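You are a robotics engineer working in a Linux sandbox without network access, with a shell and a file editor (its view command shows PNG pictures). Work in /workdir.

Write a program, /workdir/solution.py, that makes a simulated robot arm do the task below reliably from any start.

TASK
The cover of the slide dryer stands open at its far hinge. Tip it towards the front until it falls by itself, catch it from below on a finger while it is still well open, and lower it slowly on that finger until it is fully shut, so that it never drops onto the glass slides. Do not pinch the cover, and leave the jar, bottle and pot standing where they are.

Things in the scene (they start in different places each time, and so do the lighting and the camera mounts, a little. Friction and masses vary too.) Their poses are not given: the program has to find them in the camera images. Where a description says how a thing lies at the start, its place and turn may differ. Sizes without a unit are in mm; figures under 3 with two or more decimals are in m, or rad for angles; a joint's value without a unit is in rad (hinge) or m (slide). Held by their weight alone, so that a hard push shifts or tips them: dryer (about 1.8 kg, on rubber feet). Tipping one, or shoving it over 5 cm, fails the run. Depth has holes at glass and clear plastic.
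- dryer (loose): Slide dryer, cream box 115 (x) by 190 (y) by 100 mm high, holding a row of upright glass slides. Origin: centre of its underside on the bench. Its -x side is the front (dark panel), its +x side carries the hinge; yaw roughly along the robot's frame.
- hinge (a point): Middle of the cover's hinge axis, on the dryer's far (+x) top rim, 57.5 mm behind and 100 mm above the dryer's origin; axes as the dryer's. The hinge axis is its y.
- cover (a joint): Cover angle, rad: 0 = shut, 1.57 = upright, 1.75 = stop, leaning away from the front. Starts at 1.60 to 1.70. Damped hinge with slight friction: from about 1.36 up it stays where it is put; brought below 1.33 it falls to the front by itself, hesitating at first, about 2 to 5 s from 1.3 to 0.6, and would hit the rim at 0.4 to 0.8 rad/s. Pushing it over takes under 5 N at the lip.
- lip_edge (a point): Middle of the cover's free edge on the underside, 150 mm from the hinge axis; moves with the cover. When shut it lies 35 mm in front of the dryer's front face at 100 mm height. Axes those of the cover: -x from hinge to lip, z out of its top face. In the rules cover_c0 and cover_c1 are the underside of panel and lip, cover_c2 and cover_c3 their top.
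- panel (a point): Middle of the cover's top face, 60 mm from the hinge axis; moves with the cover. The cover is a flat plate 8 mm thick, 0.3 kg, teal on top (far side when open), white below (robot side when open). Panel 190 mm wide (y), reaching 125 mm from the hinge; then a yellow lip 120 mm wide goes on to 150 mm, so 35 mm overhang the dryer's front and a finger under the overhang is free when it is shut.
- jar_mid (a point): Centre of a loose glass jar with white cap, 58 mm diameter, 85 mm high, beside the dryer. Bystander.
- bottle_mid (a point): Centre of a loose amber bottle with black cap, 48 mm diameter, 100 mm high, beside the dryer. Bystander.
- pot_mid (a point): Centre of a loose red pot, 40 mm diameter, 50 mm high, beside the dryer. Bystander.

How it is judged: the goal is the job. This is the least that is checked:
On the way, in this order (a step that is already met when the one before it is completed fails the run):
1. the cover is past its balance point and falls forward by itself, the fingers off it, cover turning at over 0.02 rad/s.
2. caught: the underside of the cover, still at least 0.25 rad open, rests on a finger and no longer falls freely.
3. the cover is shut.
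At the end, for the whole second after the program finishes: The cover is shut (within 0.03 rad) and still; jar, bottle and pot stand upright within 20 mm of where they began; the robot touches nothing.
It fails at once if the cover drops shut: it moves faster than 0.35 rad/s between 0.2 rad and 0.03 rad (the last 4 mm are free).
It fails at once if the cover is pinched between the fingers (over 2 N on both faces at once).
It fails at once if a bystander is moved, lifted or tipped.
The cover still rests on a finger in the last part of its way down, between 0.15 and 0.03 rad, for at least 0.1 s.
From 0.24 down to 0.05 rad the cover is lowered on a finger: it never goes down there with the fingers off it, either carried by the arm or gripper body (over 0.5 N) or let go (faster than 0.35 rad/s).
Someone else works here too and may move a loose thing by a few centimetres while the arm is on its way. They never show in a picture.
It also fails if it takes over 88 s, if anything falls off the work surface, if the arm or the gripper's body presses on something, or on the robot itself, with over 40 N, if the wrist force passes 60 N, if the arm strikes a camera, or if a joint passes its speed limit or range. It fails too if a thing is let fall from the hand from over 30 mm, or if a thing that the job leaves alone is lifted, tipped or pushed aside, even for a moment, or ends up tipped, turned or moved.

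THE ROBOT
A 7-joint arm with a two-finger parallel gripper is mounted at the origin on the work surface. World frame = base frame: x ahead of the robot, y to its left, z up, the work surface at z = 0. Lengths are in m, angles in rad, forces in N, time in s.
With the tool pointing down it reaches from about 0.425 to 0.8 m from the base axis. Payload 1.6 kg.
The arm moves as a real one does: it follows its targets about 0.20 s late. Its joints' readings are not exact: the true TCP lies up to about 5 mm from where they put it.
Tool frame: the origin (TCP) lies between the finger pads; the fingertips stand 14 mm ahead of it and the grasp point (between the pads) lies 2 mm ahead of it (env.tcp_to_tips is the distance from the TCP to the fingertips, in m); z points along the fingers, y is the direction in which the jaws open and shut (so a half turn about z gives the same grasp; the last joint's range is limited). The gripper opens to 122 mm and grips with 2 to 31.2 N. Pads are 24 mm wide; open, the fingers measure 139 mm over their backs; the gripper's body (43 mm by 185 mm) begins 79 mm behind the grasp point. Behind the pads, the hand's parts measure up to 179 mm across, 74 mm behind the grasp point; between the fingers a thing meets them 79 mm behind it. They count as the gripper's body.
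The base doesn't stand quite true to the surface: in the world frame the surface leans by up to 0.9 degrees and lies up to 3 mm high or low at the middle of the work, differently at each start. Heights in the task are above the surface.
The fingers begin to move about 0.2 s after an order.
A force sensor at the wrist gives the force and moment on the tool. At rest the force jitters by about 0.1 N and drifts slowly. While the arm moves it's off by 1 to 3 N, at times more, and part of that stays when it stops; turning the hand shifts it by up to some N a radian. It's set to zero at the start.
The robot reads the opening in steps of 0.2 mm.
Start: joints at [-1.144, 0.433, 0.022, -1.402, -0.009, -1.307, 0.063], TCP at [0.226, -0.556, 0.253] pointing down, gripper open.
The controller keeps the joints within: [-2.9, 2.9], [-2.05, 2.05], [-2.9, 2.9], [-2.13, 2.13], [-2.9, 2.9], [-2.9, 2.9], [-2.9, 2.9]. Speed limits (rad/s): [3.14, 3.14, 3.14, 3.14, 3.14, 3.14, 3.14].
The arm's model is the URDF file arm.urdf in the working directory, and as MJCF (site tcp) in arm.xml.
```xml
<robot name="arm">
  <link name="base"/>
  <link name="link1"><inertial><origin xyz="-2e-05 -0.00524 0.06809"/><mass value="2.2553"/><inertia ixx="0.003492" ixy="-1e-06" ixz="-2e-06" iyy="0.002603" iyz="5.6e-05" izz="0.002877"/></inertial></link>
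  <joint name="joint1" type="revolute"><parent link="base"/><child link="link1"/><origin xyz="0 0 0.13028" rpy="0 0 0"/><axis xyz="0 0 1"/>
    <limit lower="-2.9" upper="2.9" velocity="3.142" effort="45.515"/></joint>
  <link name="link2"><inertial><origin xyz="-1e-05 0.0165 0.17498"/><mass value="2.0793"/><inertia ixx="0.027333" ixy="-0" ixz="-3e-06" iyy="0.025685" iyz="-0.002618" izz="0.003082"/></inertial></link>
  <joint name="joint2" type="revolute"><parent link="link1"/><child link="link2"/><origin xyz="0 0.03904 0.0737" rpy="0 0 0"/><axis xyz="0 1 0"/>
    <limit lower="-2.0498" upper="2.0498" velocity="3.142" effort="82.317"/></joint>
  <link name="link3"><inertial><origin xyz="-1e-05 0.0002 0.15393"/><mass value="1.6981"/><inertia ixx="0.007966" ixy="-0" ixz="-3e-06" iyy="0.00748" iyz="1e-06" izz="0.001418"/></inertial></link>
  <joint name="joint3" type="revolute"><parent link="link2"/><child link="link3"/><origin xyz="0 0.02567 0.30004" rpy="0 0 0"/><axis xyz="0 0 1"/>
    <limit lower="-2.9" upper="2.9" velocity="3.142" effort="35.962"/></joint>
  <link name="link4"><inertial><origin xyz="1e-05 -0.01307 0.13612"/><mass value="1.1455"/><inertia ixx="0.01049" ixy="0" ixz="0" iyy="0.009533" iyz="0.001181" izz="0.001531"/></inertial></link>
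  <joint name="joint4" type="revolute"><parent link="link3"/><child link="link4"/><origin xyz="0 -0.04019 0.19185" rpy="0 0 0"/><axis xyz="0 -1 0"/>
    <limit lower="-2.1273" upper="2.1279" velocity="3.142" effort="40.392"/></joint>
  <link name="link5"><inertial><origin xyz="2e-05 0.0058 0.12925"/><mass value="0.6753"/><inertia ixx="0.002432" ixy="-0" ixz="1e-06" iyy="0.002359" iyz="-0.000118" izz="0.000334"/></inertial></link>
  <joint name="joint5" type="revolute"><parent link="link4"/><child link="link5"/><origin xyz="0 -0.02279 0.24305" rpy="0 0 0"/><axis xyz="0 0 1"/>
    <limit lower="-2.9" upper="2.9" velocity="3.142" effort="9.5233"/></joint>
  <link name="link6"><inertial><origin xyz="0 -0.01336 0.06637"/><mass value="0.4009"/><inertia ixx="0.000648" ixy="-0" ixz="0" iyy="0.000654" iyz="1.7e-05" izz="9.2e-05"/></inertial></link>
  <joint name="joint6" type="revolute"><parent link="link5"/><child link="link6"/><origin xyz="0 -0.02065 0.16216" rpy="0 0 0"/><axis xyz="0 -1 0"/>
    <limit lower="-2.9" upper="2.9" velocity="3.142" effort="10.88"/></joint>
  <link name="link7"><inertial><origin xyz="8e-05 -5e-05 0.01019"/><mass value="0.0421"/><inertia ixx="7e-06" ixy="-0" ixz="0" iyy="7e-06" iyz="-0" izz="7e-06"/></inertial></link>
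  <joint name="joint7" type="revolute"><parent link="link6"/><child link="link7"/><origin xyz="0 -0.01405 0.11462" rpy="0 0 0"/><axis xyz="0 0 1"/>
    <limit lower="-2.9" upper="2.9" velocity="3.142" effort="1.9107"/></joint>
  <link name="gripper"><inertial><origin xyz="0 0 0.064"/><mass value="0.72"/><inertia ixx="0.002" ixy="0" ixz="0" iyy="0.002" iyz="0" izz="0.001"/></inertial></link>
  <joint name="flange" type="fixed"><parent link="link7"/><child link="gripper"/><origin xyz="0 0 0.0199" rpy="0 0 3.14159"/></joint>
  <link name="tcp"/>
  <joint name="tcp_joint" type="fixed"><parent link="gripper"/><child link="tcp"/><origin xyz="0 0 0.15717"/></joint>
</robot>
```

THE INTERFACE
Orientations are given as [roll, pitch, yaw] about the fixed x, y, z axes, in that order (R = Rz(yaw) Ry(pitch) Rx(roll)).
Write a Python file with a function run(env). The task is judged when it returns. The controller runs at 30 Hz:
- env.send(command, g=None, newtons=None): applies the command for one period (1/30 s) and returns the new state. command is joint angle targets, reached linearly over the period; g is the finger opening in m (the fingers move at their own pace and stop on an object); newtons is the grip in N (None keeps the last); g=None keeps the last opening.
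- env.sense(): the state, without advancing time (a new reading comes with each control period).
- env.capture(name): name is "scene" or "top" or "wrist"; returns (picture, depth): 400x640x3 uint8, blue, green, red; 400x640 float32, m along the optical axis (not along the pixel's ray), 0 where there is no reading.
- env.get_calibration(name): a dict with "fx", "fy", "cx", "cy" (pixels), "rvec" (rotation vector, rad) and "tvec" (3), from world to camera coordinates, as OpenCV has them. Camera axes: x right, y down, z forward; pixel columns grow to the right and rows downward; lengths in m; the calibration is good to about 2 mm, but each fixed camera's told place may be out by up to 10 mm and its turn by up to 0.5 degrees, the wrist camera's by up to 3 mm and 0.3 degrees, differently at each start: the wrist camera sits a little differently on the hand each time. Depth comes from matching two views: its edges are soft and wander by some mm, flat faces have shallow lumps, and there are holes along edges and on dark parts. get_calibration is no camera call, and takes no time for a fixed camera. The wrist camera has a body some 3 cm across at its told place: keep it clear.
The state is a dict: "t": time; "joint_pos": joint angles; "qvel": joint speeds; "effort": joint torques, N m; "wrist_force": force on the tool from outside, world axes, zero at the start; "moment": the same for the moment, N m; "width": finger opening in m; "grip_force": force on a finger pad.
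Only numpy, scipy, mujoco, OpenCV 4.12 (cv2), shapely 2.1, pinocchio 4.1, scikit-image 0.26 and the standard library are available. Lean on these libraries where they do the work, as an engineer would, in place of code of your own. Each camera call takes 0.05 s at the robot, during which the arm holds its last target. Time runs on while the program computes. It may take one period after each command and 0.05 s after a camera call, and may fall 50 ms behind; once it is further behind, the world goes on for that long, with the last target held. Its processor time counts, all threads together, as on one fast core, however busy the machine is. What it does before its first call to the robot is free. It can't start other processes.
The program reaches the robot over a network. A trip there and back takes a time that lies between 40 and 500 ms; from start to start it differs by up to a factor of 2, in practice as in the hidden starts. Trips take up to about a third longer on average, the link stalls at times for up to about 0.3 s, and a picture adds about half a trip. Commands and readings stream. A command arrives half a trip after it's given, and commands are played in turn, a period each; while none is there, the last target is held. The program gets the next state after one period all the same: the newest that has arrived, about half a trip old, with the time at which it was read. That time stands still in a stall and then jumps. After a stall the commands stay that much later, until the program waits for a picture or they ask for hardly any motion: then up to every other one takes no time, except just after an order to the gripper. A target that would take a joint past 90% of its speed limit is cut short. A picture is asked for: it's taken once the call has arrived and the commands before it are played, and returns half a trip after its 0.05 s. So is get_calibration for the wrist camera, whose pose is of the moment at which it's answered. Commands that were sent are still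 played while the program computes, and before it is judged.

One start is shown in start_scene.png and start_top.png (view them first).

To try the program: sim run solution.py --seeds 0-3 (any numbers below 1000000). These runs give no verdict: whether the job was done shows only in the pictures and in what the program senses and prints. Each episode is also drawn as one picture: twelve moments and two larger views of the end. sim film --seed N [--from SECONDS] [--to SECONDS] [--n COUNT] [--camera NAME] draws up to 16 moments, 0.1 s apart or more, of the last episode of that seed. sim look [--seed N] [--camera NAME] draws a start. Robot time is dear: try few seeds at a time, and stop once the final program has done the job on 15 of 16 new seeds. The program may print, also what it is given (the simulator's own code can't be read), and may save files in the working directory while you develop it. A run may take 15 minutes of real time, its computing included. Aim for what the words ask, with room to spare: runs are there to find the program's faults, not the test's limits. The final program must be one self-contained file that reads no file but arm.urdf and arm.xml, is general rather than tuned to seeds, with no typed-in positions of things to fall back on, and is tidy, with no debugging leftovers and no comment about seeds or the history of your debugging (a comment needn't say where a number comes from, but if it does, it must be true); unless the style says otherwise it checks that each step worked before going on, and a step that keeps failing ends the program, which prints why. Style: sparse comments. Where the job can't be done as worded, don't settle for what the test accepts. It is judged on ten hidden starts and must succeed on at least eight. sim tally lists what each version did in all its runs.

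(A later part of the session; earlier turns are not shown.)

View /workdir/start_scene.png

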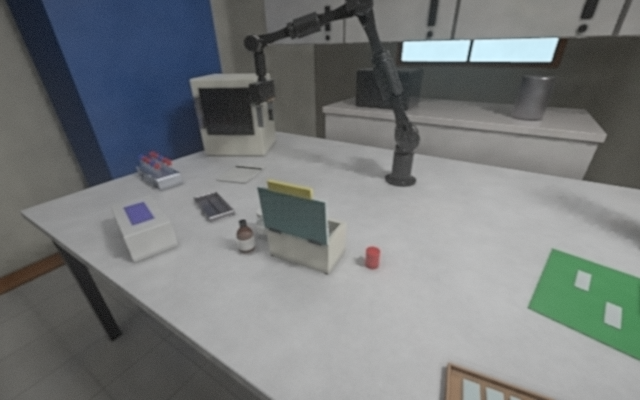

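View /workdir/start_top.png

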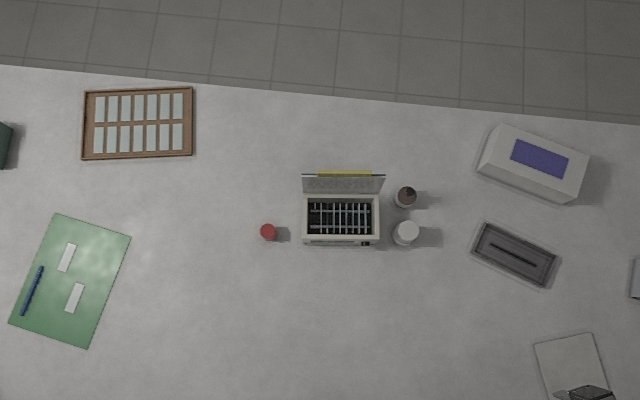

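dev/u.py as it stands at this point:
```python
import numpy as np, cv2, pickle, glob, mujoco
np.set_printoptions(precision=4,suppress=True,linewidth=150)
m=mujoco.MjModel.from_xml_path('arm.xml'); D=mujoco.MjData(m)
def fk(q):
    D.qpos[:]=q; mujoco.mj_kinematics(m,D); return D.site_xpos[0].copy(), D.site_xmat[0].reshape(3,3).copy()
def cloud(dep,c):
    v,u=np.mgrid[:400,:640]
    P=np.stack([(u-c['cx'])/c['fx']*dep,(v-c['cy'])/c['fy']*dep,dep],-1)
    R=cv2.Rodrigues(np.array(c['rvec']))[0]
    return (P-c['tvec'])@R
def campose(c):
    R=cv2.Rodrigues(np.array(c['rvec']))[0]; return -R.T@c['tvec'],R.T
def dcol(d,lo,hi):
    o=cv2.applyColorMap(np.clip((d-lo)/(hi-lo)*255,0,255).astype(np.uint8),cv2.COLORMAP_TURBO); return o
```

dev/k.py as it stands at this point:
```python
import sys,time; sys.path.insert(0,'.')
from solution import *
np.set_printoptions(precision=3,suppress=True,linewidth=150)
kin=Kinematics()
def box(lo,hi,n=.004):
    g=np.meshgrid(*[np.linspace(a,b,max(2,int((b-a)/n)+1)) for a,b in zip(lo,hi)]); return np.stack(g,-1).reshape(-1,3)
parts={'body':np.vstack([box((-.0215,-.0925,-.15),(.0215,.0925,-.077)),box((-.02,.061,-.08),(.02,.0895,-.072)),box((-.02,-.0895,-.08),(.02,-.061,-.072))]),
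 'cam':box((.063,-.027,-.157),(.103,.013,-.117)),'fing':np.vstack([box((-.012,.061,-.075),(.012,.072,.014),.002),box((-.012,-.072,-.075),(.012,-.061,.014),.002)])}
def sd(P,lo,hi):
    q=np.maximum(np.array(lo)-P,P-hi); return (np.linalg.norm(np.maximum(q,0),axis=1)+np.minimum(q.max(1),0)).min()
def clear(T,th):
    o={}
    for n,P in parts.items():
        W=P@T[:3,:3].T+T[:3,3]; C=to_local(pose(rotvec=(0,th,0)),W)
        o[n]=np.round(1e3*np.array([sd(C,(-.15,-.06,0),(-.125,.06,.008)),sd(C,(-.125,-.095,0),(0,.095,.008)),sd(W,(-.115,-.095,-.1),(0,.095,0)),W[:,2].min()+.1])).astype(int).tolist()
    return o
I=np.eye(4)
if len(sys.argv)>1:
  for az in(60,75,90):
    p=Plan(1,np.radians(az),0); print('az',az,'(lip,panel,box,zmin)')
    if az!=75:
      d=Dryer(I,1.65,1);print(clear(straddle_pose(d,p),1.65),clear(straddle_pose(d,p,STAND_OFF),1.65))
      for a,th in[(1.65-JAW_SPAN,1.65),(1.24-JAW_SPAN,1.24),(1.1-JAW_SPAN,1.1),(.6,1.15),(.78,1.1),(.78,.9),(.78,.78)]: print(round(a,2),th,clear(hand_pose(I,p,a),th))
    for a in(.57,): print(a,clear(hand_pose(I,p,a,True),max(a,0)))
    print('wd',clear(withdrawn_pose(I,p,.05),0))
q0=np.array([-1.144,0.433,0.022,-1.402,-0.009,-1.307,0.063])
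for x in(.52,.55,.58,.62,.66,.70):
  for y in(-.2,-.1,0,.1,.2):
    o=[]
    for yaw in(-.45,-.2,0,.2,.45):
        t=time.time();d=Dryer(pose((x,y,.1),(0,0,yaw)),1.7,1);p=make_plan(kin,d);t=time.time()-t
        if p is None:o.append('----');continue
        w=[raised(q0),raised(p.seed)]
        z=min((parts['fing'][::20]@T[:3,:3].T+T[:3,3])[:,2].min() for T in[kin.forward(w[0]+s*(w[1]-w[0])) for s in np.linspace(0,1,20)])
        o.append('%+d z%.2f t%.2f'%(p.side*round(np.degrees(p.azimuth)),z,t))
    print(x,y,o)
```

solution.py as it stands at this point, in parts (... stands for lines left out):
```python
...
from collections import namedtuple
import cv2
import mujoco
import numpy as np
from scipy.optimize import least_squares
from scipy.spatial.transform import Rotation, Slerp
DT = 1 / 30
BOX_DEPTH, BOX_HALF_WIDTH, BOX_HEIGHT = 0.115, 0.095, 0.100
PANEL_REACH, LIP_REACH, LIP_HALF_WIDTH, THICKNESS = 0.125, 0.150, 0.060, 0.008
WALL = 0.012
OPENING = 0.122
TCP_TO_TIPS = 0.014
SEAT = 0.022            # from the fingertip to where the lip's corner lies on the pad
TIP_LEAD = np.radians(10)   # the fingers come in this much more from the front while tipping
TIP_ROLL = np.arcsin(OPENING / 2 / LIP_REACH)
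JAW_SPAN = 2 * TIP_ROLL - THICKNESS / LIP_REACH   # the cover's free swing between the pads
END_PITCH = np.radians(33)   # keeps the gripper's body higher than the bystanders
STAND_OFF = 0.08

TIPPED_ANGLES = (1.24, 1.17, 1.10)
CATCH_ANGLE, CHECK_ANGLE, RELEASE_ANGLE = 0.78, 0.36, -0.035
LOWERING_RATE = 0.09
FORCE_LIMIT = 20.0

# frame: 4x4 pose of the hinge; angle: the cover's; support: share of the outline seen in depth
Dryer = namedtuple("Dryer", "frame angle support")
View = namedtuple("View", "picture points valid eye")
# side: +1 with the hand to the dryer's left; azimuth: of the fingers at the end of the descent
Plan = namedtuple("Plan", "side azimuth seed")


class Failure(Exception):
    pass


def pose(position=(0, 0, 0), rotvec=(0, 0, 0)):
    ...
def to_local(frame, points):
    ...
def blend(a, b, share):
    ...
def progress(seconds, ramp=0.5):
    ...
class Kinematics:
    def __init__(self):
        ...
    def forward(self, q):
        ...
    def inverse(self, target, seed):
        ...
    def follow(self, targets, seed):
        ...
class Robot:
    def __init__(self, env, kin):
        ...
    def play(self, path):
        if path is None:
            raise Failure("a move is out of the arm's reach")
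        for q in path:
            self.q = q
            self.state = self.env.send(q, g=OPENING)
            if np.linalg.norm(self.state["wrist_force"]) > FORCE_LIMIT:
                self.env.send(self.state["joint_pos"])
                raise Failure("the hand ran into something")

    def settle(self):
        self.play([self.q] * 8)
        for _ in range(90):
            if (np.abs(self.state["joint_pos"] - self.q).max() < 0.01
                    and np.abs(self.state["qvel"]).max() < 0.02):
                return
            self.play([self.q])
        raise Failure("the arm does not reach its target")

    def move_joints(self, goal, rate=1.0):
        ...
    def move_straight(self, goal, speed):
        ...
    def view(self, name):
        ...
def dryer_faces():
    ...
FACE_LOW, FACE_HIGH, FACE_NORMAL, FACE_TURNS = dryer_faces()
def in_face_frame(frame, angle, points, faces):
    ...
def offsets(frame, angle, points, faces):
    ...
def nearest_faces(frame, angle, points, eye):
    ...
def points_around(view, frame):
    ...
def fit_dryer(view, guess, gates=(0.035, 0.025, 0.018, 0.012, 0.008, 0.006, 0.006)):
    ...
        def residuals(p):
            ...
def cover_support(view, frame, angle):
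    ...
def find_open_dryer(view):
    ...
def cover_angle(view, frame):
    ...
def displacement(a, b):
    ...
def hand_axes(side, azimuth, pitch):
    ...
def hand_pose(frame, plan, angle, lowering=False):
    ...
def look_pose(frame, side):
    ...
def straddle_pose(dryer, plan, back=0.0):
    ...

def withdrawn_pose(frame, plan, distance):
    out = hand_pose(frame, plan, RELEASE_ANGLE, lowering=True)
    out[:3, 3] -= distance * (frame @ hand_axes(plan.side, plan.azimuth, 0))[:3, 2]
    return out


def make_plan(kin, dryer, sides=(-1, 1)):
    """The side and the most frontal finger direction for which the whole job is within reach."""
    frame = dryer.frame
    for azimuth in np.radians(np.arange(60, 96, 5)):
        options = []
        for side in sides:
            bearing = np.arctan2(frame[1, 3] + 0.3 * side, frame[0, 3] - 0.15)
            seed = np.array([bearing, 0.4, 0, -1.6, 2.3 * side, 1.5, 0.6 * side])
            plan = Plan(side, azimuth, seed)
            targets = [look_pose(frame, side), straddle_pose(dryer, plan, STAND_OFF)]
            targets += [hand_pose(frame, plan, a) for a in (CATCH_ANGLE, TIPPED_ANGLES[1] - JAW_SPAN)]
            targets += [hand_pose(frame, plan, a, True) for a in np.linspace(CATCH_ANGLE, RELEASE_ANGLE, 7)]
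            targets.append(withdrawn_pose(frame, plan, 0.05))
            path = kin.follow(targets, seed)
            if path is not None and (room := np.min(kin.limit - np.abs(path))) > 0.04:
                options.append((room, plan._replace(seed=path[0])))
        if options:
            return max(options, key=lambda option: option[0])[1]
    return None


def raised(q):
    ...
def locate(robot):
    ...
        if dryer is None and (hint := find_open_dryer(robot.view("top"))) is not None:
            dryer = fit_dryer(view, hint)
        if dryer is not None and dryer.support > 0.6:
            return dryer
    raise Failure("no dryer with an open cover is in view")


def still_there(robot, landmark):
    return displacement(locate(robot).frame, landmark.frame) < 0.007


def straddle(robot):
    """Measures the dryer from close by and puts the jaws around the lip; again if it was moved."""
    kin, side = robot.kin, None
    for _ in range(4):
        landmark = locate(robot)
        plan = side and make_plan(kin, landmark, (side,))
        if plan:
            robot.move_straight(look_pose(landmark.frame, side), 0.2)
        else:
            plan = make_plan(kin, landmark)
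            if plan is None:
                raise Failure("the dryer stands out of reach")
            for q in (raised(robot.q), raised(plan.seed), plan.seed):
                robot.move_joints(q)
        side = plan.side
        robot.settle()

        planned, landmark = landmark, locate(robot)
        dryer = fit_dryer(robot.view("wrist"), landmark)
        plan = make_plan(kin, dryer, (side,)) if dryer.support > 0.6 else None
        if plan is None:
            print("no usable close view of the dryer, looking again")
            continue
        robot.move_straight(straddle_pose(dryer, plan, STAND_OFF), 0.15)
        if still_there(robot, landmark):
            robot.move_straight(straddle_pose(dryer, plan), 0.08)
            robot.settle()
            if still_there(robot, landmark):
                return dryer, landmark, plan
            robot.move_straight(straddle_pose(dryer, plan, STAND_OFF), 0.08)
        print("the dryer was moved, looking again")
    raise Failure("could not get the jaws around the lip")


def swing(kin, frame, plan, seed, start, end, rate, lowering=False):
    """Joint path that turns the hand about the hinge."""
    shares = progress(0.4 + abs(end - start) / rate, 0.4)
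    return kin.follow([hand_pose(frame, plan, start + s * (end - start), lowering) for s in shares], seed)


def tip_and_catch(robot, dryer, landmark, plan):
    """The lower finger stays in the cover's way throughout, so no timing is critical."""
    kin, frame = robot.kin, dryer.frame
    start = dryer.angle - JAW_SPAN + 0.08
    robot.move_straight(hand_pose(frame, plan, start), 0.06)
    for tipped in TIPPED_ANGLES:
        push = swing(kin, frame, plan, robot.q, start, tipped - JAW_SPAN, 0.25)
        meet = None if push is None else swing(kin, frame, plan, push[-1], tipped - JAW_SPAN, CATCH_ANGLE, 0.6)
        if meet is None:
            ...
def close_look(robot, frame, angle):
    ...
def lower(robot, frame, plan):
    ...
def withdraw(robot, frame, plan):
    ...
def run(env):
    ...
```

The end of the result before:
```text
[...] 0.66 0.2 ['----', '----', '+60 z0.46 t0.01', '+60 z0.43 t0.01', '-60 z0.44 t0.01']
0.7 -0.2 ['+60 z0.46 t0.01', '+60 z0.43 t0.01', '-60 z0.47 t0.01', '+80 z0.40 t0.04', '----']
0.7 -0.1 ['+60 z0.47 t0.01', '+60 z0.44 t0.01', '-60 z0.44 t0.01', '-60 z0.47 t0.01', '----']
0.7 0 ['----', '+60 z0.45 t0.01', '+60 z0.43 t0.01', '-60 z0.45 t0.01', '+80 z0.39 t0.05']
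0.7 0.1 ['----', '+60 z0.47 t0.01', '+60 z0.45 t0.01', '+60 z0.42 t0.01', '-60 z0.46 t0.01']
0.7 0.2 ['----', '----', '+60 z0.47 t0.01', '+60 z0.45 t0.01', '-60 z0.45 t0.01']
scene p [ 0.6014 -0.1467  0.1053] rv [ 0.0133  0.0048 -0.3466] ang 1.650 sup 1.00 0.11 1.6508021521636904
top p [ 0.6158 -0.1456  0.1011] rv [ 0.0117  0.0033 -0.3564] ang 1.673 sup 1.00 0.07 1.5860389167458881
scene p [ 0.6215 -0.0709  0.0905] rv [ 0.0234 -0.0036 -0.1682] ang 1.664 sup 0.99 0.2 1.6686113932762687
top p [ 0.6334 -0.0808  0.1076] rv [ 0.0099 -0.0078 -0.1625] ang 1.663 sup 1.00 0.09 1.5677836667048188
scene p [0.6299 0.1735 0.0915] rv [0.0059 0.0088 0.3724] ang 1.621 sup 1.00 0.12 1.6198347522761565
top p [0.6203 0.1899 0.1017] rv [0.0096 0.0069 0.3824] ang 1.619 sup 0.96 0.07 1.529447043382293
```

```bash
cd /workdir; cat > dev/wrap.py <<'E'


import pickle, time
_run, _fit, _ca, _mp = run, fit_dryer, cover_angle, make_plan
LOG = {'st': [], 'cap': [], 'fit': []}
class Spy:
    def __init__(s, e): s.e = e
    def __getattr__(s, n): return getattr(s.e, n)
    def send(s, q, **k):
        st = s.e.send(q, **k); LOG['st'].append((np.array(q), st)); return st
    def capture(s, n):
        s.last = s.e.capture(n); return s.last
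    def get_calibration(s, n):
        c = s.e.get_calibration(n); LOG['cap'].append((n, s.e.sense(), s.last, c)); return c
def fit_dryer(v, g, **k):
    d = _fit(v, g, **k); n, st = LOG['cap'][-1][:2]
    LOG['fit'].append((len(LOG['cap']) - 1, tuple(g), tuple(d)))
    print('%.1f %s p %s rv %s ang %.3f sup %.2f' % (st['t'], n, d.frame[:3, 3].round(4), Rotation.from_matrix(d.frame[:3, :3]).as_rotvec().round(3), d.angle, d.support))
    return d
def cover_angle(v, f):
    a = _ca(v, f); print('%.1f angle %.3f' % (LOG['cap'][-1][1]['t'], a)); return a
def make_plan(*a):
    p = _mp(*a); LOG['plan'] = p and tuple(p); print('plan', p and (p.side, round(np.degrees(p.azimuth)))); return p
def run(env):
    try: _run(Spy(env))
    finally:
        n = 'data/r_%d.pkl' % (time.time() * 1e6); print(n); pickle.dump(LOG, open(n, 'wb'))
E
cat solution.py dev/wrap.py > dbg.py; sim run dbg.py --seeds 0-1
```

```text
seed 0: ran (36.84 s, 0.98 s of it while the program computed)
  peaks (forces smoothed over 0.04 s; joint_speed as a share of its limit): {'wrist_N': 2.03, 'joint_speed': 0.37}
  printed:
    0.2 scene p [ 0.6014 -0.1467  0.1053] rv [ 0.013  0.005 -0.347] ang 1.650 sup 0.97
    plan (1, 60)
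    6.6 scene p [ 0.6015 -0.1462  0.1056] rv [ 0.01   0.004 -0.348] ang 1.652 sup 0.97
    7.2 wrist p [ 0.6111 -0.1466  0.1018] rv [ 0.005  0.    -0.35 ] ang 1.658 sup 1.00
    plan (1, 60)
    9.7 scene p [ 0.6015 -0.1468  0.1057] rv [ 0.012  0.006 -0.349] ang 1.652 sup 1.00
    12.2 top p [ 0.6153 -0.1447  0.1011] rv [ 0.007  0.007 -0.338] ang 1.679 sup 0.99
    12.2 top p [ 0.6008 -0.147   0.1054] rv [ 0.014  0.007 -0.351] ang 1.664 sup 0.85
    17.6 angle 1.103
    18.3 angle 0.940
    19.0 angle 0.787
    19.7 angle 0.788
    24.6 wrist p [ 0.6084 -0.1471  0.1027] rv [ 0.002 -0.008 -0.35 ] ang 0.347 sup 0.94
    31.3 wrist p [ 0.6089 -0.1467  0.1025] rv [ 0.002 -0.007 -0.354] ang 0.007 sup 0.94
    35.3 wrist p [ 0.6101 -0.1446  0.1021] rv [ 0.003 -0.004 -0.351] ang 0.009 sup 1.00
    the cover is shut
    data/r_1799213500451103.pkl
seed 1: ran (38.65 s, 0.83 s of it while the program computed)
  peaks (forces smoothed over 0.04 s; joint_speed as a share of its limit): {'wrist_N': 2.33, 'joint_speed': 0.41}
  printed:
    0.3 scene p [0.6299 0.1735 0.0915] rv [0.006 0.009 0.372] ang 1.621 sup 1.00
    plan (-1, 60)
    7.0 scene p [0.6303 0.1729 0.0913] rv [0.006 0.01  0.372] ang 1.621 sup 1.00
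    7.8 wrist p [0.6323 0.1676 0.0976] rv [-0.007  0.01   0.369] ang 1.625 sup 1.00
    plan (-1, 60)
    10.4 scene p [0.6301 0.1736 0.0918] rv [0.006 0.012 0.371] ang 1.619 sup 1.00
    12.9 scene p [0.6321 0.1689 0.0915] rv [0.005 0.009 0.371] ang 1.619 sup 0.99
    18.2 angle 1.102
    19.0 angle 0.925
    19.9 angle 0.785
    20.7 angle 0.785
    25.7 wrist p [0.6308 0.1682 0.1003] rv [-0.005  0.001  0.372] ang 0.347 sup 0.96
    32.5 wrist p [0.6304 0.1689 0.1003] rv [-0.006  0.003  0.374] ang 0.008 sup 0.94
    37.1 wrist p [0.6308 0.1687 0.0997] rv [-0.006  0.006  0.377] ang 0.009 sup 1.00
    the cover is shut
    data/r_1799213500880053.pkl
seed 0 drawn, picture: /workdir/pics/film_5_0.png
seed 1 drawn, picture: /workdir/pics/film_5_1.png
2 run
```

View /workdir/pics/film_5_0.png

```bash
cd /workdir; cat > dev/an.py <<'E'
import sys; sys.path.insert(0,'.')
from u import *
from solution import *
kin=Kinematics()
def overlay(im,c,fr,ang):
    im=im.copy()
    for lo,hi,t in list(zip(FACE_LOW,FACE_HIGH,FACE_TURNS))[1:]:
        F=fr@pose(rotvec=(0,ang*t,0)); ax=[i for i in range(3) if hi[i]>lo[i]]
        P=np.array([lo]*4); P[[1,2],ax[0]]=hi[ax[0]]; P[[2,3],ax[1]]=hi[ax[1]]
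        W=P@F[:3,:3].T+F[:3,3]; K=np.array([[c['fx'],0,c['cx']],[0,c['fy'],c['cy']],[0,0,1]])
        uv=cv2.projectPoints(W,c['rvec'],c['tvec'],K,None)[0]
        cv2.polylines(im,[(uv*8).astype(np.int32)],True,(0,0,255),1,cv2.LINE_AA,3)
    return im
if __name__=='__main__':
  rows=[]
  for f in sys.argv[1:]:
    L=pickle.load(open(f,'rb')); r=[]
    for i,g,d in L['fit']:
        n,st,(im,dep),c=L['cap'][i]
        if n=='wrist': r.append(overlay(im,c,d[0],d[1])); fr=d[0]
    rows.append(np.hstack(r[-4:-1]))
    t=np.array([s['t'] for q,s in L['st']]); plan=Plan(*L['plan'])
    K=[];F=[]
    for q,s in L['st']:
        T=kin.forward(s['joint_pos']); up=np.sign(T[2,1]); K.append(to_local(fr,(T@pose((0,-up*.061,-.008)))[:3,3])); F.append(s['wrist_force'])
    K=np.array(K); a=np.arctan2(K[:,2],-K[:,0]); F=np.array(F)
    for i in range(0,len(t),20):
        if t[i]>13: print('%.1f a %.3f r %.4f y %.4f'%(t[i],a[i],np.hypot(K[i,0],K[i,2]),K[i,1]),F[i])
  cv2.imwrite('pics/a.png',np.vstack(rows))
E
python dev/an.py data/r_*
```

View /workdir/pics/a.png

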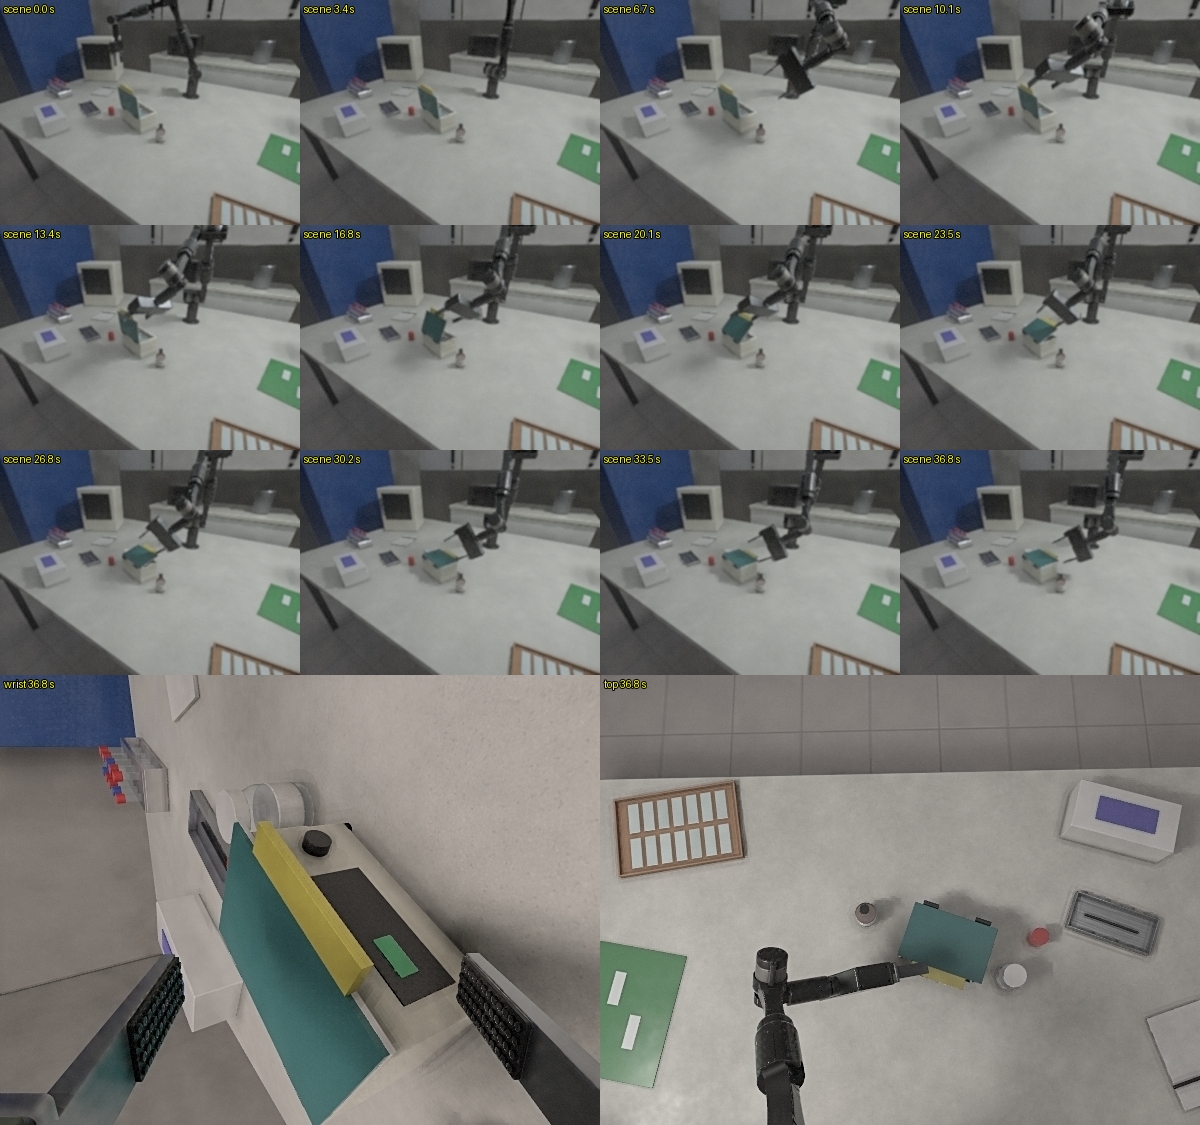

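```text
13.3 a 1.099 r 0.1412 y 0.0567 [ 1.3983 -1.6859 -1.1429]
14.0 a 0.964 r 0.1492 y 0.0579 [ 0.6906 -1.4227 -0.1419]
14.6 a 0.837 r 0.1493 y 0.0574 [ 2.0223 -2.1709 -1.0402]
15.3 a 0.670 r 0.1493 y 0.0575 [ 1.4704 -1.8114 -1.0104]
16.0 a 0.505 r 0.1493 y 0.0578 [ 1.7118 -1.4717 -0.4555]
16.6 a 0.550 r 0.1505 y 0.0588 [ 1.6694 -1.456   0.0617]
17.6 a 0.790 r 0.1491 y 0.0582 [ 1.1549 -1.3314 -1.2099]
18.6 a 0.790 r 0.1487 y 0.0578 [ 1.1631 -1.6576 -0.6571]
20.0 a 0.788 r 0.1487 y 0.0579 [ 0.5554 -1.6763 -1.5741]
20.6 a 0.762 r 0.1473 y 0.0585 [ 0.8728 -1.3556 -0.8201]
21.3 a 0.677 r 0.1484 y 0.0582 [ 1.3845 -1.1371 -1.259 ]
21.9 a 0.598 r 0.1485 y 0.0584 [ 1.5544 -1.5685 -0.8092]
22.6 a 0.516 r 0.1485 y 0.0583 [ 1.1376 -2.3937 -0.8538]
23.3 a 0.437 r 0.1485 y 0.0583 [ 1.4741 -2.4346 -0.735 ]
23.9 a 0.370 r 0.1485 y 0.0582 [ 2.3477 -2.3824 -1.0219]
25.2 a 0.366 r 0.1487 y 0.0582 [ 2.2708 -2.3313 -1.0941]
25.9 a 0.358 r 0.1508 y 0.0565 [ 2.1401 -1.7544 -0.6692]
26.5 a 0.317 r 0.1510 y 0.0567 [ 1.8197 -2.277  -0.7342]
27.2 a 0.259 r 0.1510 y 0.0569 [ 1.5889 -2.7782 -0.2612]
27.9 a 0.214 r 0.1509 y 0.0570 [ 1.7479 -2.8557 -0.3154]
28.5 a 0.160 r 0.1509 y 0.0570 [ 1.9551 -3.0392 -0.3918]
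29.2 a 0.101 r 0.1508 y 0.0571 [ 2.0049 -3.1486  0.1262]
29.9 a 0.035 r 0.1508 y 0.0571 [ 2.4334 -2.0854  0.0387]
30.5 a -0.024 r 0.1509 y 0.0570 [ 1.3215 -2.4436  1.2046]
31.8 a -0.034 r 0.1508 y 0.0567 [ 1.2921 -2.1392  1.2069]
32.4 a -0.037 r 0.1549 y 0.0612 [ 1.1315 -2.2358  1.2382]
33.1 a -0.033 r 0.1589 y 0.0706 [ 1.4212 -2.0858  1.2401]
33.8 a -0.032 r 0.1631 y 0.0780 [ 1.3739 -2.371   0.9256]
34.5 a -0.031 r 0.1697 y 0.0894 [ 1.0247 -2.4036  1.0132]
13.5 a 1.174 r 0.1355 y -0.0623 [-1.2669  0.9258  0.5832]
14.2 a 0.973 r 0.1446 y -0.0608 [-1.2327  0.761   1.1453]
14.9 a 0.893 r 0.1481 y -0.0599 [-0.875   0.7683  0.8884]
15.5 a 0.742 r 0.1486 y -0.0589 [-0.9006  1.4439  0.2661]
16.2 a 0.573 r 0.1488 y -0.0588 [-1.556   1.1942 -0.1659]
16.9 a 0.457 r 0.1488 y -0.0603 [-1.9147  0.7818 -0.1068]
17.5 a 0.736 r 0.1523 y -0.0626 [-1.1114  1.5734  0.6574]
19.1 a 0.779 r 0.1480 y -0.0594 [-1.3434  0.6257  0.4265]
20.2 a 0.775 r 0.1480 y -0.0594 [-1.9545  0.5858 -0.4277]
21.3 a 0.775 r 0.1479 y -0.0594 [-1.8922  0.9626 -0.1738]
21.9 a 0.693 r 0.1465 y -0.0598 [-1.5664  0.9958 -0.406 ]
22.6 a 0.623 r 0.1484 y -0.0606 [-1.3828  0.5793 -0.0557]
23.3 a 0.542 r 0.1487 y -0.0610 [-2.23    1.1125  0.0231]
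23.9 a 0.461 r 0.1487 y -0.0610 [-1.7626  1.0265 -0.5436]
24.6 a 0.380 r 0.1487 y -0.0607 [-1.5813  0.416  -1.3299]
26.1 a 0.353 r 0.1489 y -0.0607 [-1.0099  0.2665 -1.1697]
26.7 a 0.353 r 0.1502 y -0.0604 [-0.9732  0.0537 -1.6997]
27.4 a 0.346 r 0.1511 y -0.0597 [-1.2948 -0.3833 -0.825 ]
28.1 a 0.286 r 0.1508 y -0.0597 [-1.9875 -0.6865 -0.9221]
28.7 a 0.227 r 0.1507 y -0.0596 [-2.2733 -0.8514 -0.8001]
29.4 a 0.168 r 0.1507 y -0.0596 [-2.1668 -0.421  -1.0255]
30.1 a 0.117 r 0.1506 y -0.0596 [-2.3471 -0.2847 -0.961 ]
30.7 a 0.049 r 0.1504 y -0.0595 [-2.8331  0.156  -1.3666]
31.4 a -0.010 r 0.1501 y -0.0595 [-2.0903  0.5112 -0.2167]
32.8 a -0.035 r 0.1504 y -0.0594 [-2.2375  0.3833 -0.6277]
33.5 a -0.036 r 0.1521 y -0.0612 [-2.2066  0.3549 -0.5208]
34.2 a -0.034 r 0.1572 y -0.0707 [-2.0377  0.279  -0.8964]
34.8 a -0.033 r 0.1620 y -0.0793 [-2.012   0.0247 -0.7617]
35.5 a -0.031 r 0.1645 y -0.0831 [-1.7546  0.0695 -0.3664]
36.2 a -0.034 r 0.1777 y -0.1073 [-1.8683 -0.2321 -1.2729]
```

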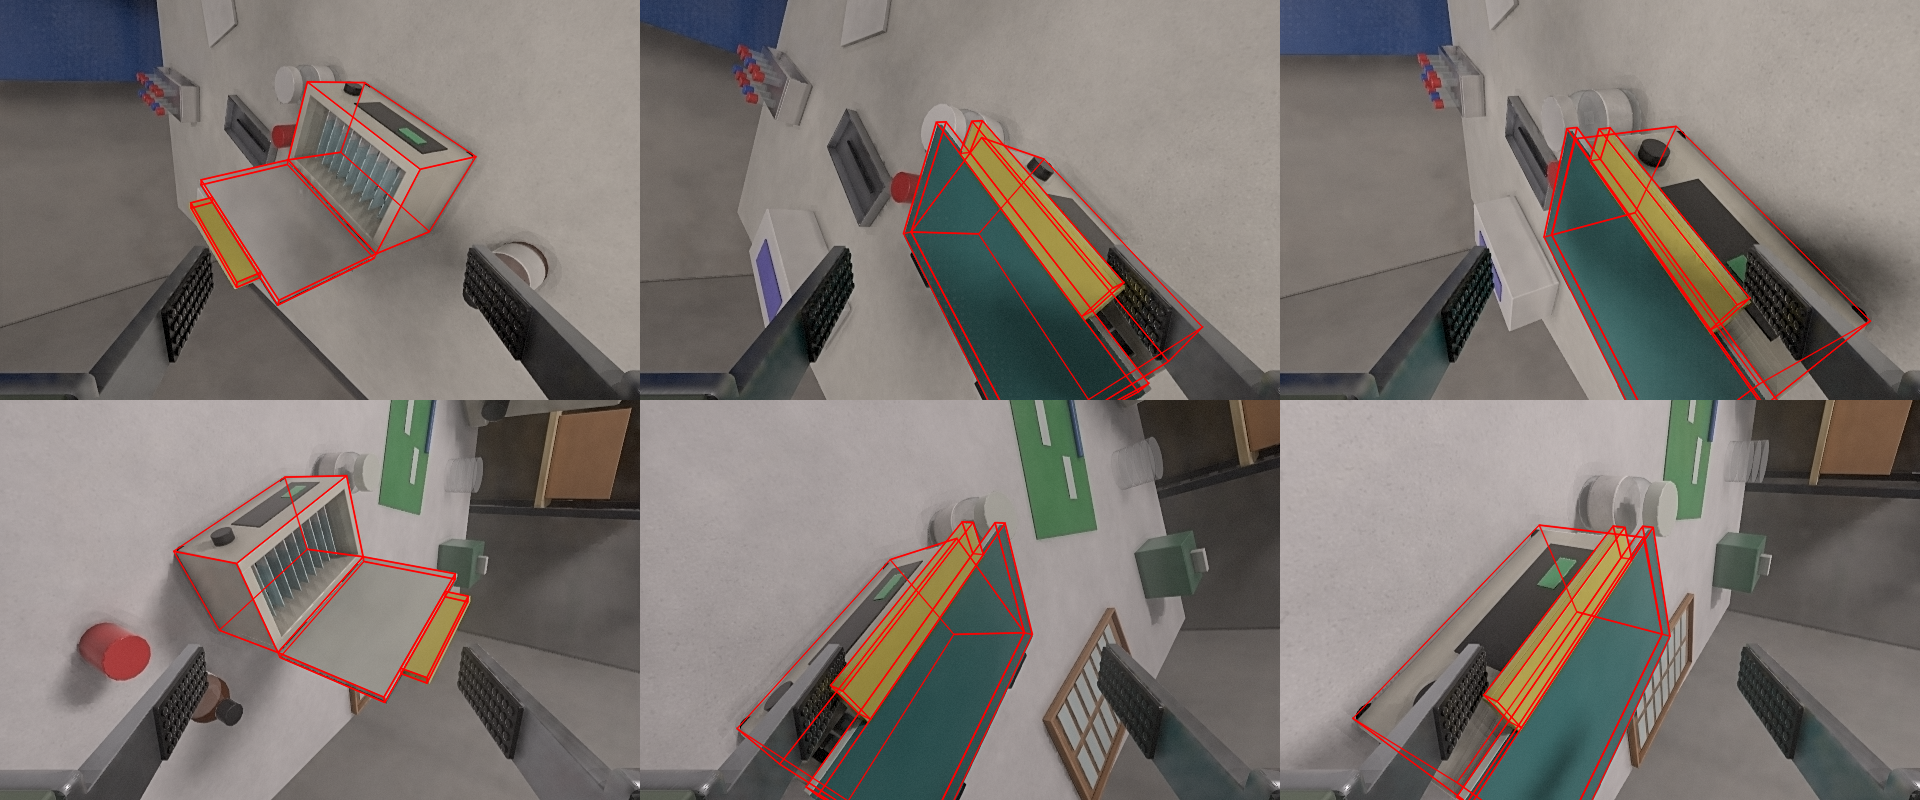

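```bash
cd /workdir; cat > dev/an2.py <<'E'
from an import *
def mkview(cap):
    n,st,(im,dep),c=cap; P=cloud(dep,c); x,y,z=np.moveaxis(to_local(kin.forward(st['joint_pos']),P),-1,0)
    return View(im,P,(dep>0)&~((abs(x)<.035)&(abs(y)<.11)&(z<.03)&(z>-.3)),campose(c)[0])
if __name__=='__main__':
 for f in sys.argv[1:]:
    L=pickle.load(open(f,'rb'))
    w=[(i,d) for i,g,d in L['fit'] if L['cap'][i][0]=='wrist']
    v=mkview(L['cap'][w[0][0]]); P=to_local(w[0][1][0],v.points[v.valid])
    k=(P[:,0]<-.120)&(P[:,0]>-.15)&(abs(P[:,1])<.095)&(P[:,2]>-.085)&(P[:,2]<-.005)
    print('knob',k.sum(),np.percentile(P[k],[2,98],axis=0).tolist())
    lm=Dryer(*[d for i,g,d in L['fit'] if i<w[0][0]][-1])
    for c in L['cap'][w[0][0]:w[0][0]+4]:
        if c[0]=='scene':
            d=fit_dryer(mkview(c),lm); print('track',c[1]['t'],displacement(d.frame,lm.frame),d.support)
            o=[]
            for sh in[(.02,0),(-.02,0),(0,.015),(0,-.015),(0,.04),(0,-.04),(.05,0),(-.05,0)]:
                g=lm._replace(frame=lm.frame@pose((*sh,0))); d=fit_dryer(mkview(c),g); o.append('%.3f/%.2f'%(displacement(d.frame,g.frame),d.support))
            print(o)
    fr=w[-1][1][0]; t=np.array([s['t'] for q,s in L['st']]); t,ix=np.unique(t,return_index=True)
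    K=np.array([to_local(fr,(T@pose((0,-np.sign(T[2,1])*.061,-.008)))[:3,3]) for T in[kin.forward(L['st'][i][1]['joint_pos']) for i in ix]])
    a=np.arctan2(K[:,2],-K[:,0]); r=-(a[2:]-a[:-2])/(t[2:]-t[:-2]); k=(a[1:-1]<.25)&(a[1:-1]>.02)&(t[1:-1]>15)
    print('rate',np.percentile(r[k],[0,50,100]))
E
python dev/an2.py data/r_*
```

```text
knob 113 [[-0.12541962638071766, -0.07906530398769826, -0.0682318688677242], [-0.12030673252857477, -0.054370275034138084, -0.03929963497159776]]
track 9.675 0.000550425372251227 0.9722222222222222
['0.020/0.97', '0.020/0.97', '0.016/0.97', '0.014/0.97', '0.041/0.97', '0.040/0.97', '0.050/0.97', '0.050/0.97']
track 11.9 0.0006937467214361767 0.8611111111111112
['0.021/0.86', '0.020/0.86', '0.015/0.86', '0.015/0.86', '0.040/0.86', '0.040/0.86', '0.051/0.86', '0.050/0.86']
rate [0.0613 0.0871 0.1327]
knob 228 [[-0.12475258081995522, -0.07650003079700157, -0.06500003500783323], [-0.12014269223681986, -0.052958174930470704, -0.03870696758518235]]
track 10.4083 0.0006797507089295502 1.0
['0.020/1.00', '0.020/1.00', '0.015/1.00', '0.015/1.00', '0.039/1.00', '0.040/1.00', '0.000/0.00', '0.000/0.00']
track 12.8833 0.004234648038893094 0.9861111111111112
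['0.020/0.99', '0.020/1.00', '0.020/0.99', '0.011/0.99', '0.044/0.99', '0.039/1.00', '0.050/1.00', '0.000/0.00']
track 18.1833 0.0003485205499367136 0.9722222222222222
['0.020/0.97', '0.020/0.97', '0.017/0.97', '0.015/0.97', '0.041/0.97', '0.039/0.97', '0.006/0.00', '0.050/0.97']
rate [0.0613 0.0887 0.1328]
```

```bash
cd /workdir; python - <<'E'
s=open('solution.py').read()
a=s.index('def still_there'); b=s.index('def swing')
s=s[:a]+'''def still_there(robot, landmark):
    now = fit_dryer(robot.view("scene"), landmark)
    return now.support > 0.4 and displacement(now.frame, landmark.frame) < 0.008


def go_to_look(robot, sides, current_side):
    """Brings the wrist camera up on a side from which the job can be done, and returns that side."""
    dryer = locate(robot)
    if current_side in sides and make_plan(robot.kin, dryer, [current_side]):
        robot.move_straight(look_pose(dryer.frame, current_side), 0.2)
        return current_side
    plan = make_plan(robot.kin, dryer, sides)
    if plan is None:
        raise Failure("the dryer stands out of reach")
    for q in (raised(robot.q), raised(plan.look), plan.look):
        robot.move_joints(q)
    return plan.side


def straddle(robot):
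    """Measures the dryer from close by and puts the jaws around the lip; again if it was moved."""
    side, sides = None, [-1, 1]
    for _ in range(4):
        side = go_to_look(robot, sides, side)
        robot.settle()
        landmark = locate(robot)
        dryer = fit_dryer(robot.view("wrist"), landmark)
        if dryer.support < 0.6 or displacement(dryer.frame, landmark.frame) > 0.035:
            print("the cameras disagree about the dryer, looking again")
            continue
        plan = make_plan(robot.kin, dryer, [side])
        if plan is None:
            print("out of reach from this side, trying the other")
            sides = [-side]
            continue
        robot.move_straight(straddle_pose(dryer, plan, STAND_OFF), 0.15)
        robot.settle()
        if still_there(robot, landmark):
            robot.move_straight(straddle_pose(dryer, plan), 0.08)
            robot.settle()
            if still_there(robot, landmark):
                return dryer, landmark, plan
            robot.move_straight(straddle_pose(dryer, plan, STAND_OFF), 0.08)
        print("the dryer was moved, looking again")
    raise Failure("could not get the jaws around the lip")


'''+s[b:]
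s=s.replace('''# side: +1 with the hand to the dryer's left; azimuth: of the fingers at the end of the descent
Plan = namedtuple("Plan", "side azimuth seed")''','''# side: +1 with the hand on the dryer's +y side; azimuth: of the fingers, from the dryer's x, as the
# cover shuts; look: joints for the close look
Plan = namedtuple("Plan", "side azimuth look")''')
s=s.replace("support: share of the outline seen in depth","support: share of its panel found in depth")
s=s.replace("plan._replace(seed=path[0])","plan._replace(look=path[0])")
s=s.replace('''            if path is not None and (room := np.min(kin.limit - np.abs(path))) > 0.04:
''','''            if path is None:
                continue
            room = min(np.min(kin.limit - np.abs(path)), np.min(np.abs(path[:, 3])) - STRAIGHT_ELBOW)
            if room > 0.04:
''')
s=s.replace("def make_plan(kin, dryer, sides=(-1, 1)):","def make_plan(kin, dryer, sides):")
s=s.replace('"""The side and the most frontal finger direction for which the whole job is within reach."""','"""The side and the finger direction for which the whole job is within reach."""')
s=s.replace("np.radians(np.arange(60, 96, 5))","np.radians(AZIMUTHS)")
s=s.replace("STAND_OFF = 0.08\n","STAND_OFF = 0.08\nAZIMUTHS = (60, 65, 70, 75, 80, 85, 90, 95, 55, 50)   # degrees, best first\nSTRAIGHT_ELBOW = 0.25\n")
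s=s.replace("FORCE_LIMIT = 20.0","FORCE_LIMIT = 25.0").replace("[self.q] * 8","[self.q] * 12")
open('solution.py','w').write(s)
s=open('dev/k.py').read().replace("make_plan(kin,d)","make_plan(kin,d,[-1,1])").replace("p.seed","p.look")
open('dev/k.py','w').write(s)
E
python dev/k.py | grep -- ----; mkdir -p old; mv data/r_* old; cat solution.py dev/wrap.py > dbg.py; sim run dbg.py --seeds 2-7
```

```text
0.62 -0.2 ['+60 z0.43 t0.01', '-60 z0.42 t0.01', '-60 z0.44 t0.01', '-60 z0.46 t0.01', '----']
0.62 0.2 ['----', '+55 z0.47 t0.07', '+60 z0.45 t0.01', '+60 z0.42 t0.01', '-60 z0.42 t0.01']
0.66 -0.2 ['+60 z0.44 t0.01', '-60 z0.43 t0.01', '-60 z0.45 t0.01', '+85 z0.38 t0.06', '----']
0.66 -0.1 ['+60 z0.45 t0.01', '+60 z0.42 t0.01', '-60 z0.43 t0.01', '-60 z0.45 t0.01', '----']
0.66 0.1 ['----', '+60 z0.46 t0.01', '+60 z0.43 t0.01', '+60 z0.41 t0.01', '-60 z0.45 t0.01']
0.66 0.2 ['----', '----', '+60 z0.46 t0.01', '+60 z0.43 t0.01', '-60 z0.44 t0.01']
0.7 -0.2 ['+60 z0.46 t0.01', '+60 z0.43 t0.01', '+65 z0.41 t0.02', '+80 z0.40 t0.05', '----']
0.7 -0.1 ['-85 z0.39 t0.05', '+60 z0.44 t0.01', '-60 z0.44 t0.01', '+75 z0.40 t0.04', '----']
0.7 0 ['----', '+60 z0.45 t0.01', '+60 z0.43 t0.01', '-60 z0.45 t0.01', '+80 z0.39 t0.05']
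0.7 0.1 ['----', '-85 z0.39 t0.06', '+60 z0.45 t0.01', '+60 z0.42 t0.01', '-60 z0.46 t0.01']
0.7 0.2 ['----', '----', '-80 z0.41 t0.05', '+60 z0.45 t0.01', '-60 z0.45 t0.01']
seed 2: ran (37.6 s, 0.94 s of it while the program computed)
  peaks (forces smoothed over 0.04 s; joint_speed as a share of its limit): {'wrist_N': 2.03, 'joint_speed': 0.42}
  printed:
    0.2 scene p [ 0.6215 -0.0709  0.0905] rv [ 0.023 -0.004 -0.168] ang 1.664 sup 0.99
    plan (1, 60)
    6.6 scene p [ 0.6217 -0.0696  0.0912] rv [ 0.02   0.001 -0.165] ang 1.658 sup 1.00
    7.2 wrist p [ 0.6267 -0.0794  0.0975] rv [ 0.014 -0.005 -0.171] ang 1.673 sup 1.00
    plan (1, 60)
    10.3 scene p [ 0.6214 -0.0706  0.0902] rv [ 0.021 -0.005 -0.167] ang 1.670 sup 1.00
    12.7 scene p [ 0.6215 -0.0706  0.091 ] rv [ 0.02  -0.001 -0.166] ang 1.665 sup 0.97
    18.1 angle 1.073
    18.9 angle 0.882
    19.6 angle 0.780
    20.4 angle 0.783
    25.3 wrist p [ 0.6248 -0.0801  0.0987] rv [ 0.012 -0.009 -0.174] ang 0.342 sup 0.96
    31.9 wrist p [ 0.6251 -0.0809  0.0989] rv [ 0.013 -0.009 -0.174] ang 0.007 sup 0.94
    36.1 wrist p [ 0.6257 -0.0795  0.0985] rv [ 0.014 -0.007 -0.171] ang 0.009 sup 1.00
    the cover is shut
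    data/r_1799213625362636.pkl
seed 3: ran (38.06 s, 1.03 s of it while the program computed)
  peaks (forces smoothed over 0.04 s; joint_speed as a share of its limit): {'wrist_N': 4.9, 'joint_speed': 0.4}
  printed:
    0.3 scene p [ 0.5714 -0.0249  0.0932] rv [ 0.005 -0.018  0.094] ang 1.663 sup 1.00
    plan (-1, 75)
    6.8 scene p [ 0.5714 -0.026   0.0931] rv [ 0.002 -0.019  0.096] ang 1.740 sup 1.00
    7.5 wrist p [ 0.5694 -0.0318  0.0979] rv [-0.006 -0.014  0.091] ang 1.749 sup 1.00
    plan (-1, 75)
    10.8 scene p [ 0.5713 -0.025   0.0934] rv [ 0.001 -0.016  0.098] ang 1.740 sup 1.00
    13.2 scene p [ 0.5714 -0.0253  0.0932] rv [ 0.003 -0.021  0.096] ang 1.741 sup 0.99
    18.9 angle 1.054
    19.7 angle 0.800
    20.5 angle 0.780
    25.4 wrist p [ 0.5693 -0.0285  0.1004] rv [-0.005 -0.022  0.092] ang 0.359 sup 0.89
    32.2 wrist p [ 0.568  -0.031   0.0999] rv [-0.004 -0.021  0.095] ang 0.004 sup 0.85
    36.5 wrist p [ 0.5683 -0.0307  0.0993] rv [-0.005 -0.019  0.099] ang 0.005 sup 0.99
    the cover is shut
    data/r_1799213624016083.pkl
seed 4: ran (42.09 s, 0.94 s of it while the program computed)
  peaks (forces smoothed over 0.04 s; joint_speed as a share of its limit): {'wrist_N': 2.98, 'joint_speed': 0.35}
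  printed:
    0.4 scene p [ 0.6414 -0.0086  0.1091] rv [-0.005  0.016 -0.239] ang 1.694 sup 0.99
    plan (1, 60)
    7.5 scene p [ 0.6409 -0.0097  0.1089] rv [-0.002  0.016 -0.245] ang 1.742 sup 0.99
    8.4 wrist p [ 0.6435 -0.0147  0.1034] rv [-0.003  0.008 -0.253] ang 1.747 sup 1.00
    plan (1, 60)
    12.1 scene p [ 0.6406 -0.0094  0.109 ] rv [-0.004  0.012 -0.238] ang 1.748 sup 1.00
    14.8 scene p [ 0.6408 -0.0097  0.1087] rv [-0.004  0.009 -0.239] ang 1.753 sup 0.92
    20.7 angle 1.095
    21.7 angle 0.894
    22.6 angle 0.780
    23.6 angle 0.771
    28.9 wrist p [ 0.6418 -0.0152  0.104 ] rv [-0.004  0.005 -0.252] ang 0.341 sup 0.94
    35.9 wrist p [ 0.6422 -0.0162  0.1032] rv [-0.004  0.005 -0.253] ang 0.003 sup 0.94
    40.5 wrist p [ 0.6429 -0.015   0.1033] rv [-0.005  0.006 -0.253] ang 0.003 sup 1.00
    the cover is shut
    data/r_1799213626661736.pkl
seed 5: ran (39.23 s, 0.92 s of it while the program computed)
  peaks (forces smoothed over 0.04 s; joint_speed as a share of its limit): {'wrist_N': 2.78, 'joint_speed': 0.39}
  printed:
    0.3 scene p [0.6898 0.0675 0.1035] rv [ 0.012  0.005 -0.096] ang 1.648 sup 1.00
    plan (1, 60)
    7.1 scene p [0.6901 0.0685 0.1036] rv [ 0.01   0.003 -0.092] ang 1.651 sup 1.00
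    8.0 wrist p [0.6847 0.0661 0.0994] rv [ 0.014 -0.002 -0.102] ang 1.653 sup 1.00
    plan (1, 60)
    11.3 scene p [0.6902 0.0682 0.1033] rv [ 0.012  0.003 -0.092] ang 1.646 sup 1.00
    13.9 scene p [0.69   0.0681 0.1034] rv [ 0.011  0.002 -0.094] ang 1.649 sup 0.96
    19.3 angle 0.959
    20.2 angle 0.758
    21.1 angle 0.754
    26.3 wrist p [0.6834 0.0642 0.1015] rv [ 0.013 -0.007 -0.104] ang 0.330 sup 0.94
    33.2 wrist p [0.6839 0.0637 0.1003] rv [ 0.014 -0.007 -0.104] ang 0.006 sup 0.93
    37.7 wrist p [0.6842 0.0662 0.1002] rv [ 0.014 -0.006 -0.104] ang 0.006 sup 1.00
    the cover is shut
    data/r_1799213624881030.pkl
seed 6: ran (36.33 s, 0.87 s of it while the program computed)
  peaks (forces smoothed over 0.04 s; joint_speed as a share of its limit): {'wrist_N': 3.79, 'joint_speed': 0.4}
  printed:
    0.2 scene p [ 0.6856 -0.1085  0.1044] rv [ 0.     0.013 -0.211] ang 1.612 sup 1.00
    plan (1, 60)
    6.6 scene p [ 0.685  -0.1081  0.104 ] rv [ 0.001  0.011 -0.212] ang 1.623 sup 1.00
    7.2 wrist p [ 0.6787 -0.1106  0.1044] rv [ 0.002  0.009 -0.204] ang 1.620 sup 1.00
    plan (1, 60)
    10.2 scene p [ 0.6857 -0.1087  0.1041] rv [ 0.002  0.012 -0.207] ang 1.609 sup 1.00
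    12.5 scene p [ 0.6853 -0.1096  0.1041] rv [ 0.001  0.012 -0.211] ang 1.612 sup 0.97
    17.7 angle 0.974
    18.4 angle 0.771
    19.2 angle 0.764
    24.1 wrist p [ 0.6768 -0.1117  0.1051] rv [ 0.     0.006 -0.204] ang 0.339 sup 0.94
    30.6 wrist p [ 0.6767 -0.1111  0.1037] rv [ 0.     0.007 -0.207] ang 0.004 sup 0.94
    34.8 wrist p [ 0.6769 -0.1102  0.1038] rv [-0.001  0.006 -0.208] ang 0.004 sup 1.00
    the cover is shut
    data/r_1799213650775100.pkl
seed 7: ran (41.48 s, 0.92 s of it while the program computed)
  peaks (forces smoothed over 0.04 s; joint_speed as a share of its limit): {'wrist_N': 2.1, 'joint_speed': 0.39}
  printed:
    0.4 scene p [0.6203 0.1407 0.1043] rv [ 0.017  0.001 -0.227] ang 1.688 sup 1.00
    plan (1, 60)
    7.5 scene p [0.6202 0.1399 0.1044] rv [ 0.017  0.002 -0.23 ] ang 1.742 sup 1.00
    8.4 wrist p [0.6272 0.1329 0.1044] rv [ 0.014 -0.007 -0.217] ang 1.751 sup 1.00
    plan (1, 60)
    12.3 scene p [0.6202 0.1406 0.1044] rv [ 0.016  0.001 -0.227] ang 1.747 sup 1.00
    15.0 scene p [0.6204 0.1406 0.1046] rv [ 0.014  0.001 -0.225] ang 1.745 sup 0.96
    20.9 angle 0.944
    21.9 angle 0.774
    22.8 angle 0.776
    28.2 wrist p [0.6251 0.1319 0.1056] rv [ 0.016 -0.012 -0.217] ang 0.351 sup 0.94
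    35.3 wrist p [0.625  0.131  0.1051] rv [ 0.013 -0.011 -0.219] ang 0.007 sup 0.94
    39.9 wrist p [0.626  0.1338 0.1049] rv [ 0.014 -0.009 -0.216] ang 0.008 sup 1.00
    the cover is shut
    data/r_1799213653623552.pkl
seed 2 drawn, picture: /workdir/pics/film_11_2.png
seed 3 drawn, picture: /workdir/pics/film_11_3.png
seed 4 drawn, picture: /workdir/pics/film_11_4.png
seed 5 drawn, picture: /workdir/pics/film_11_5.png
seed 6 drawn, picture: /workdir/pics/film_11_6.png
seed 7 drawn, picture: /workdir/pics/film_11_7.png
6 run
```

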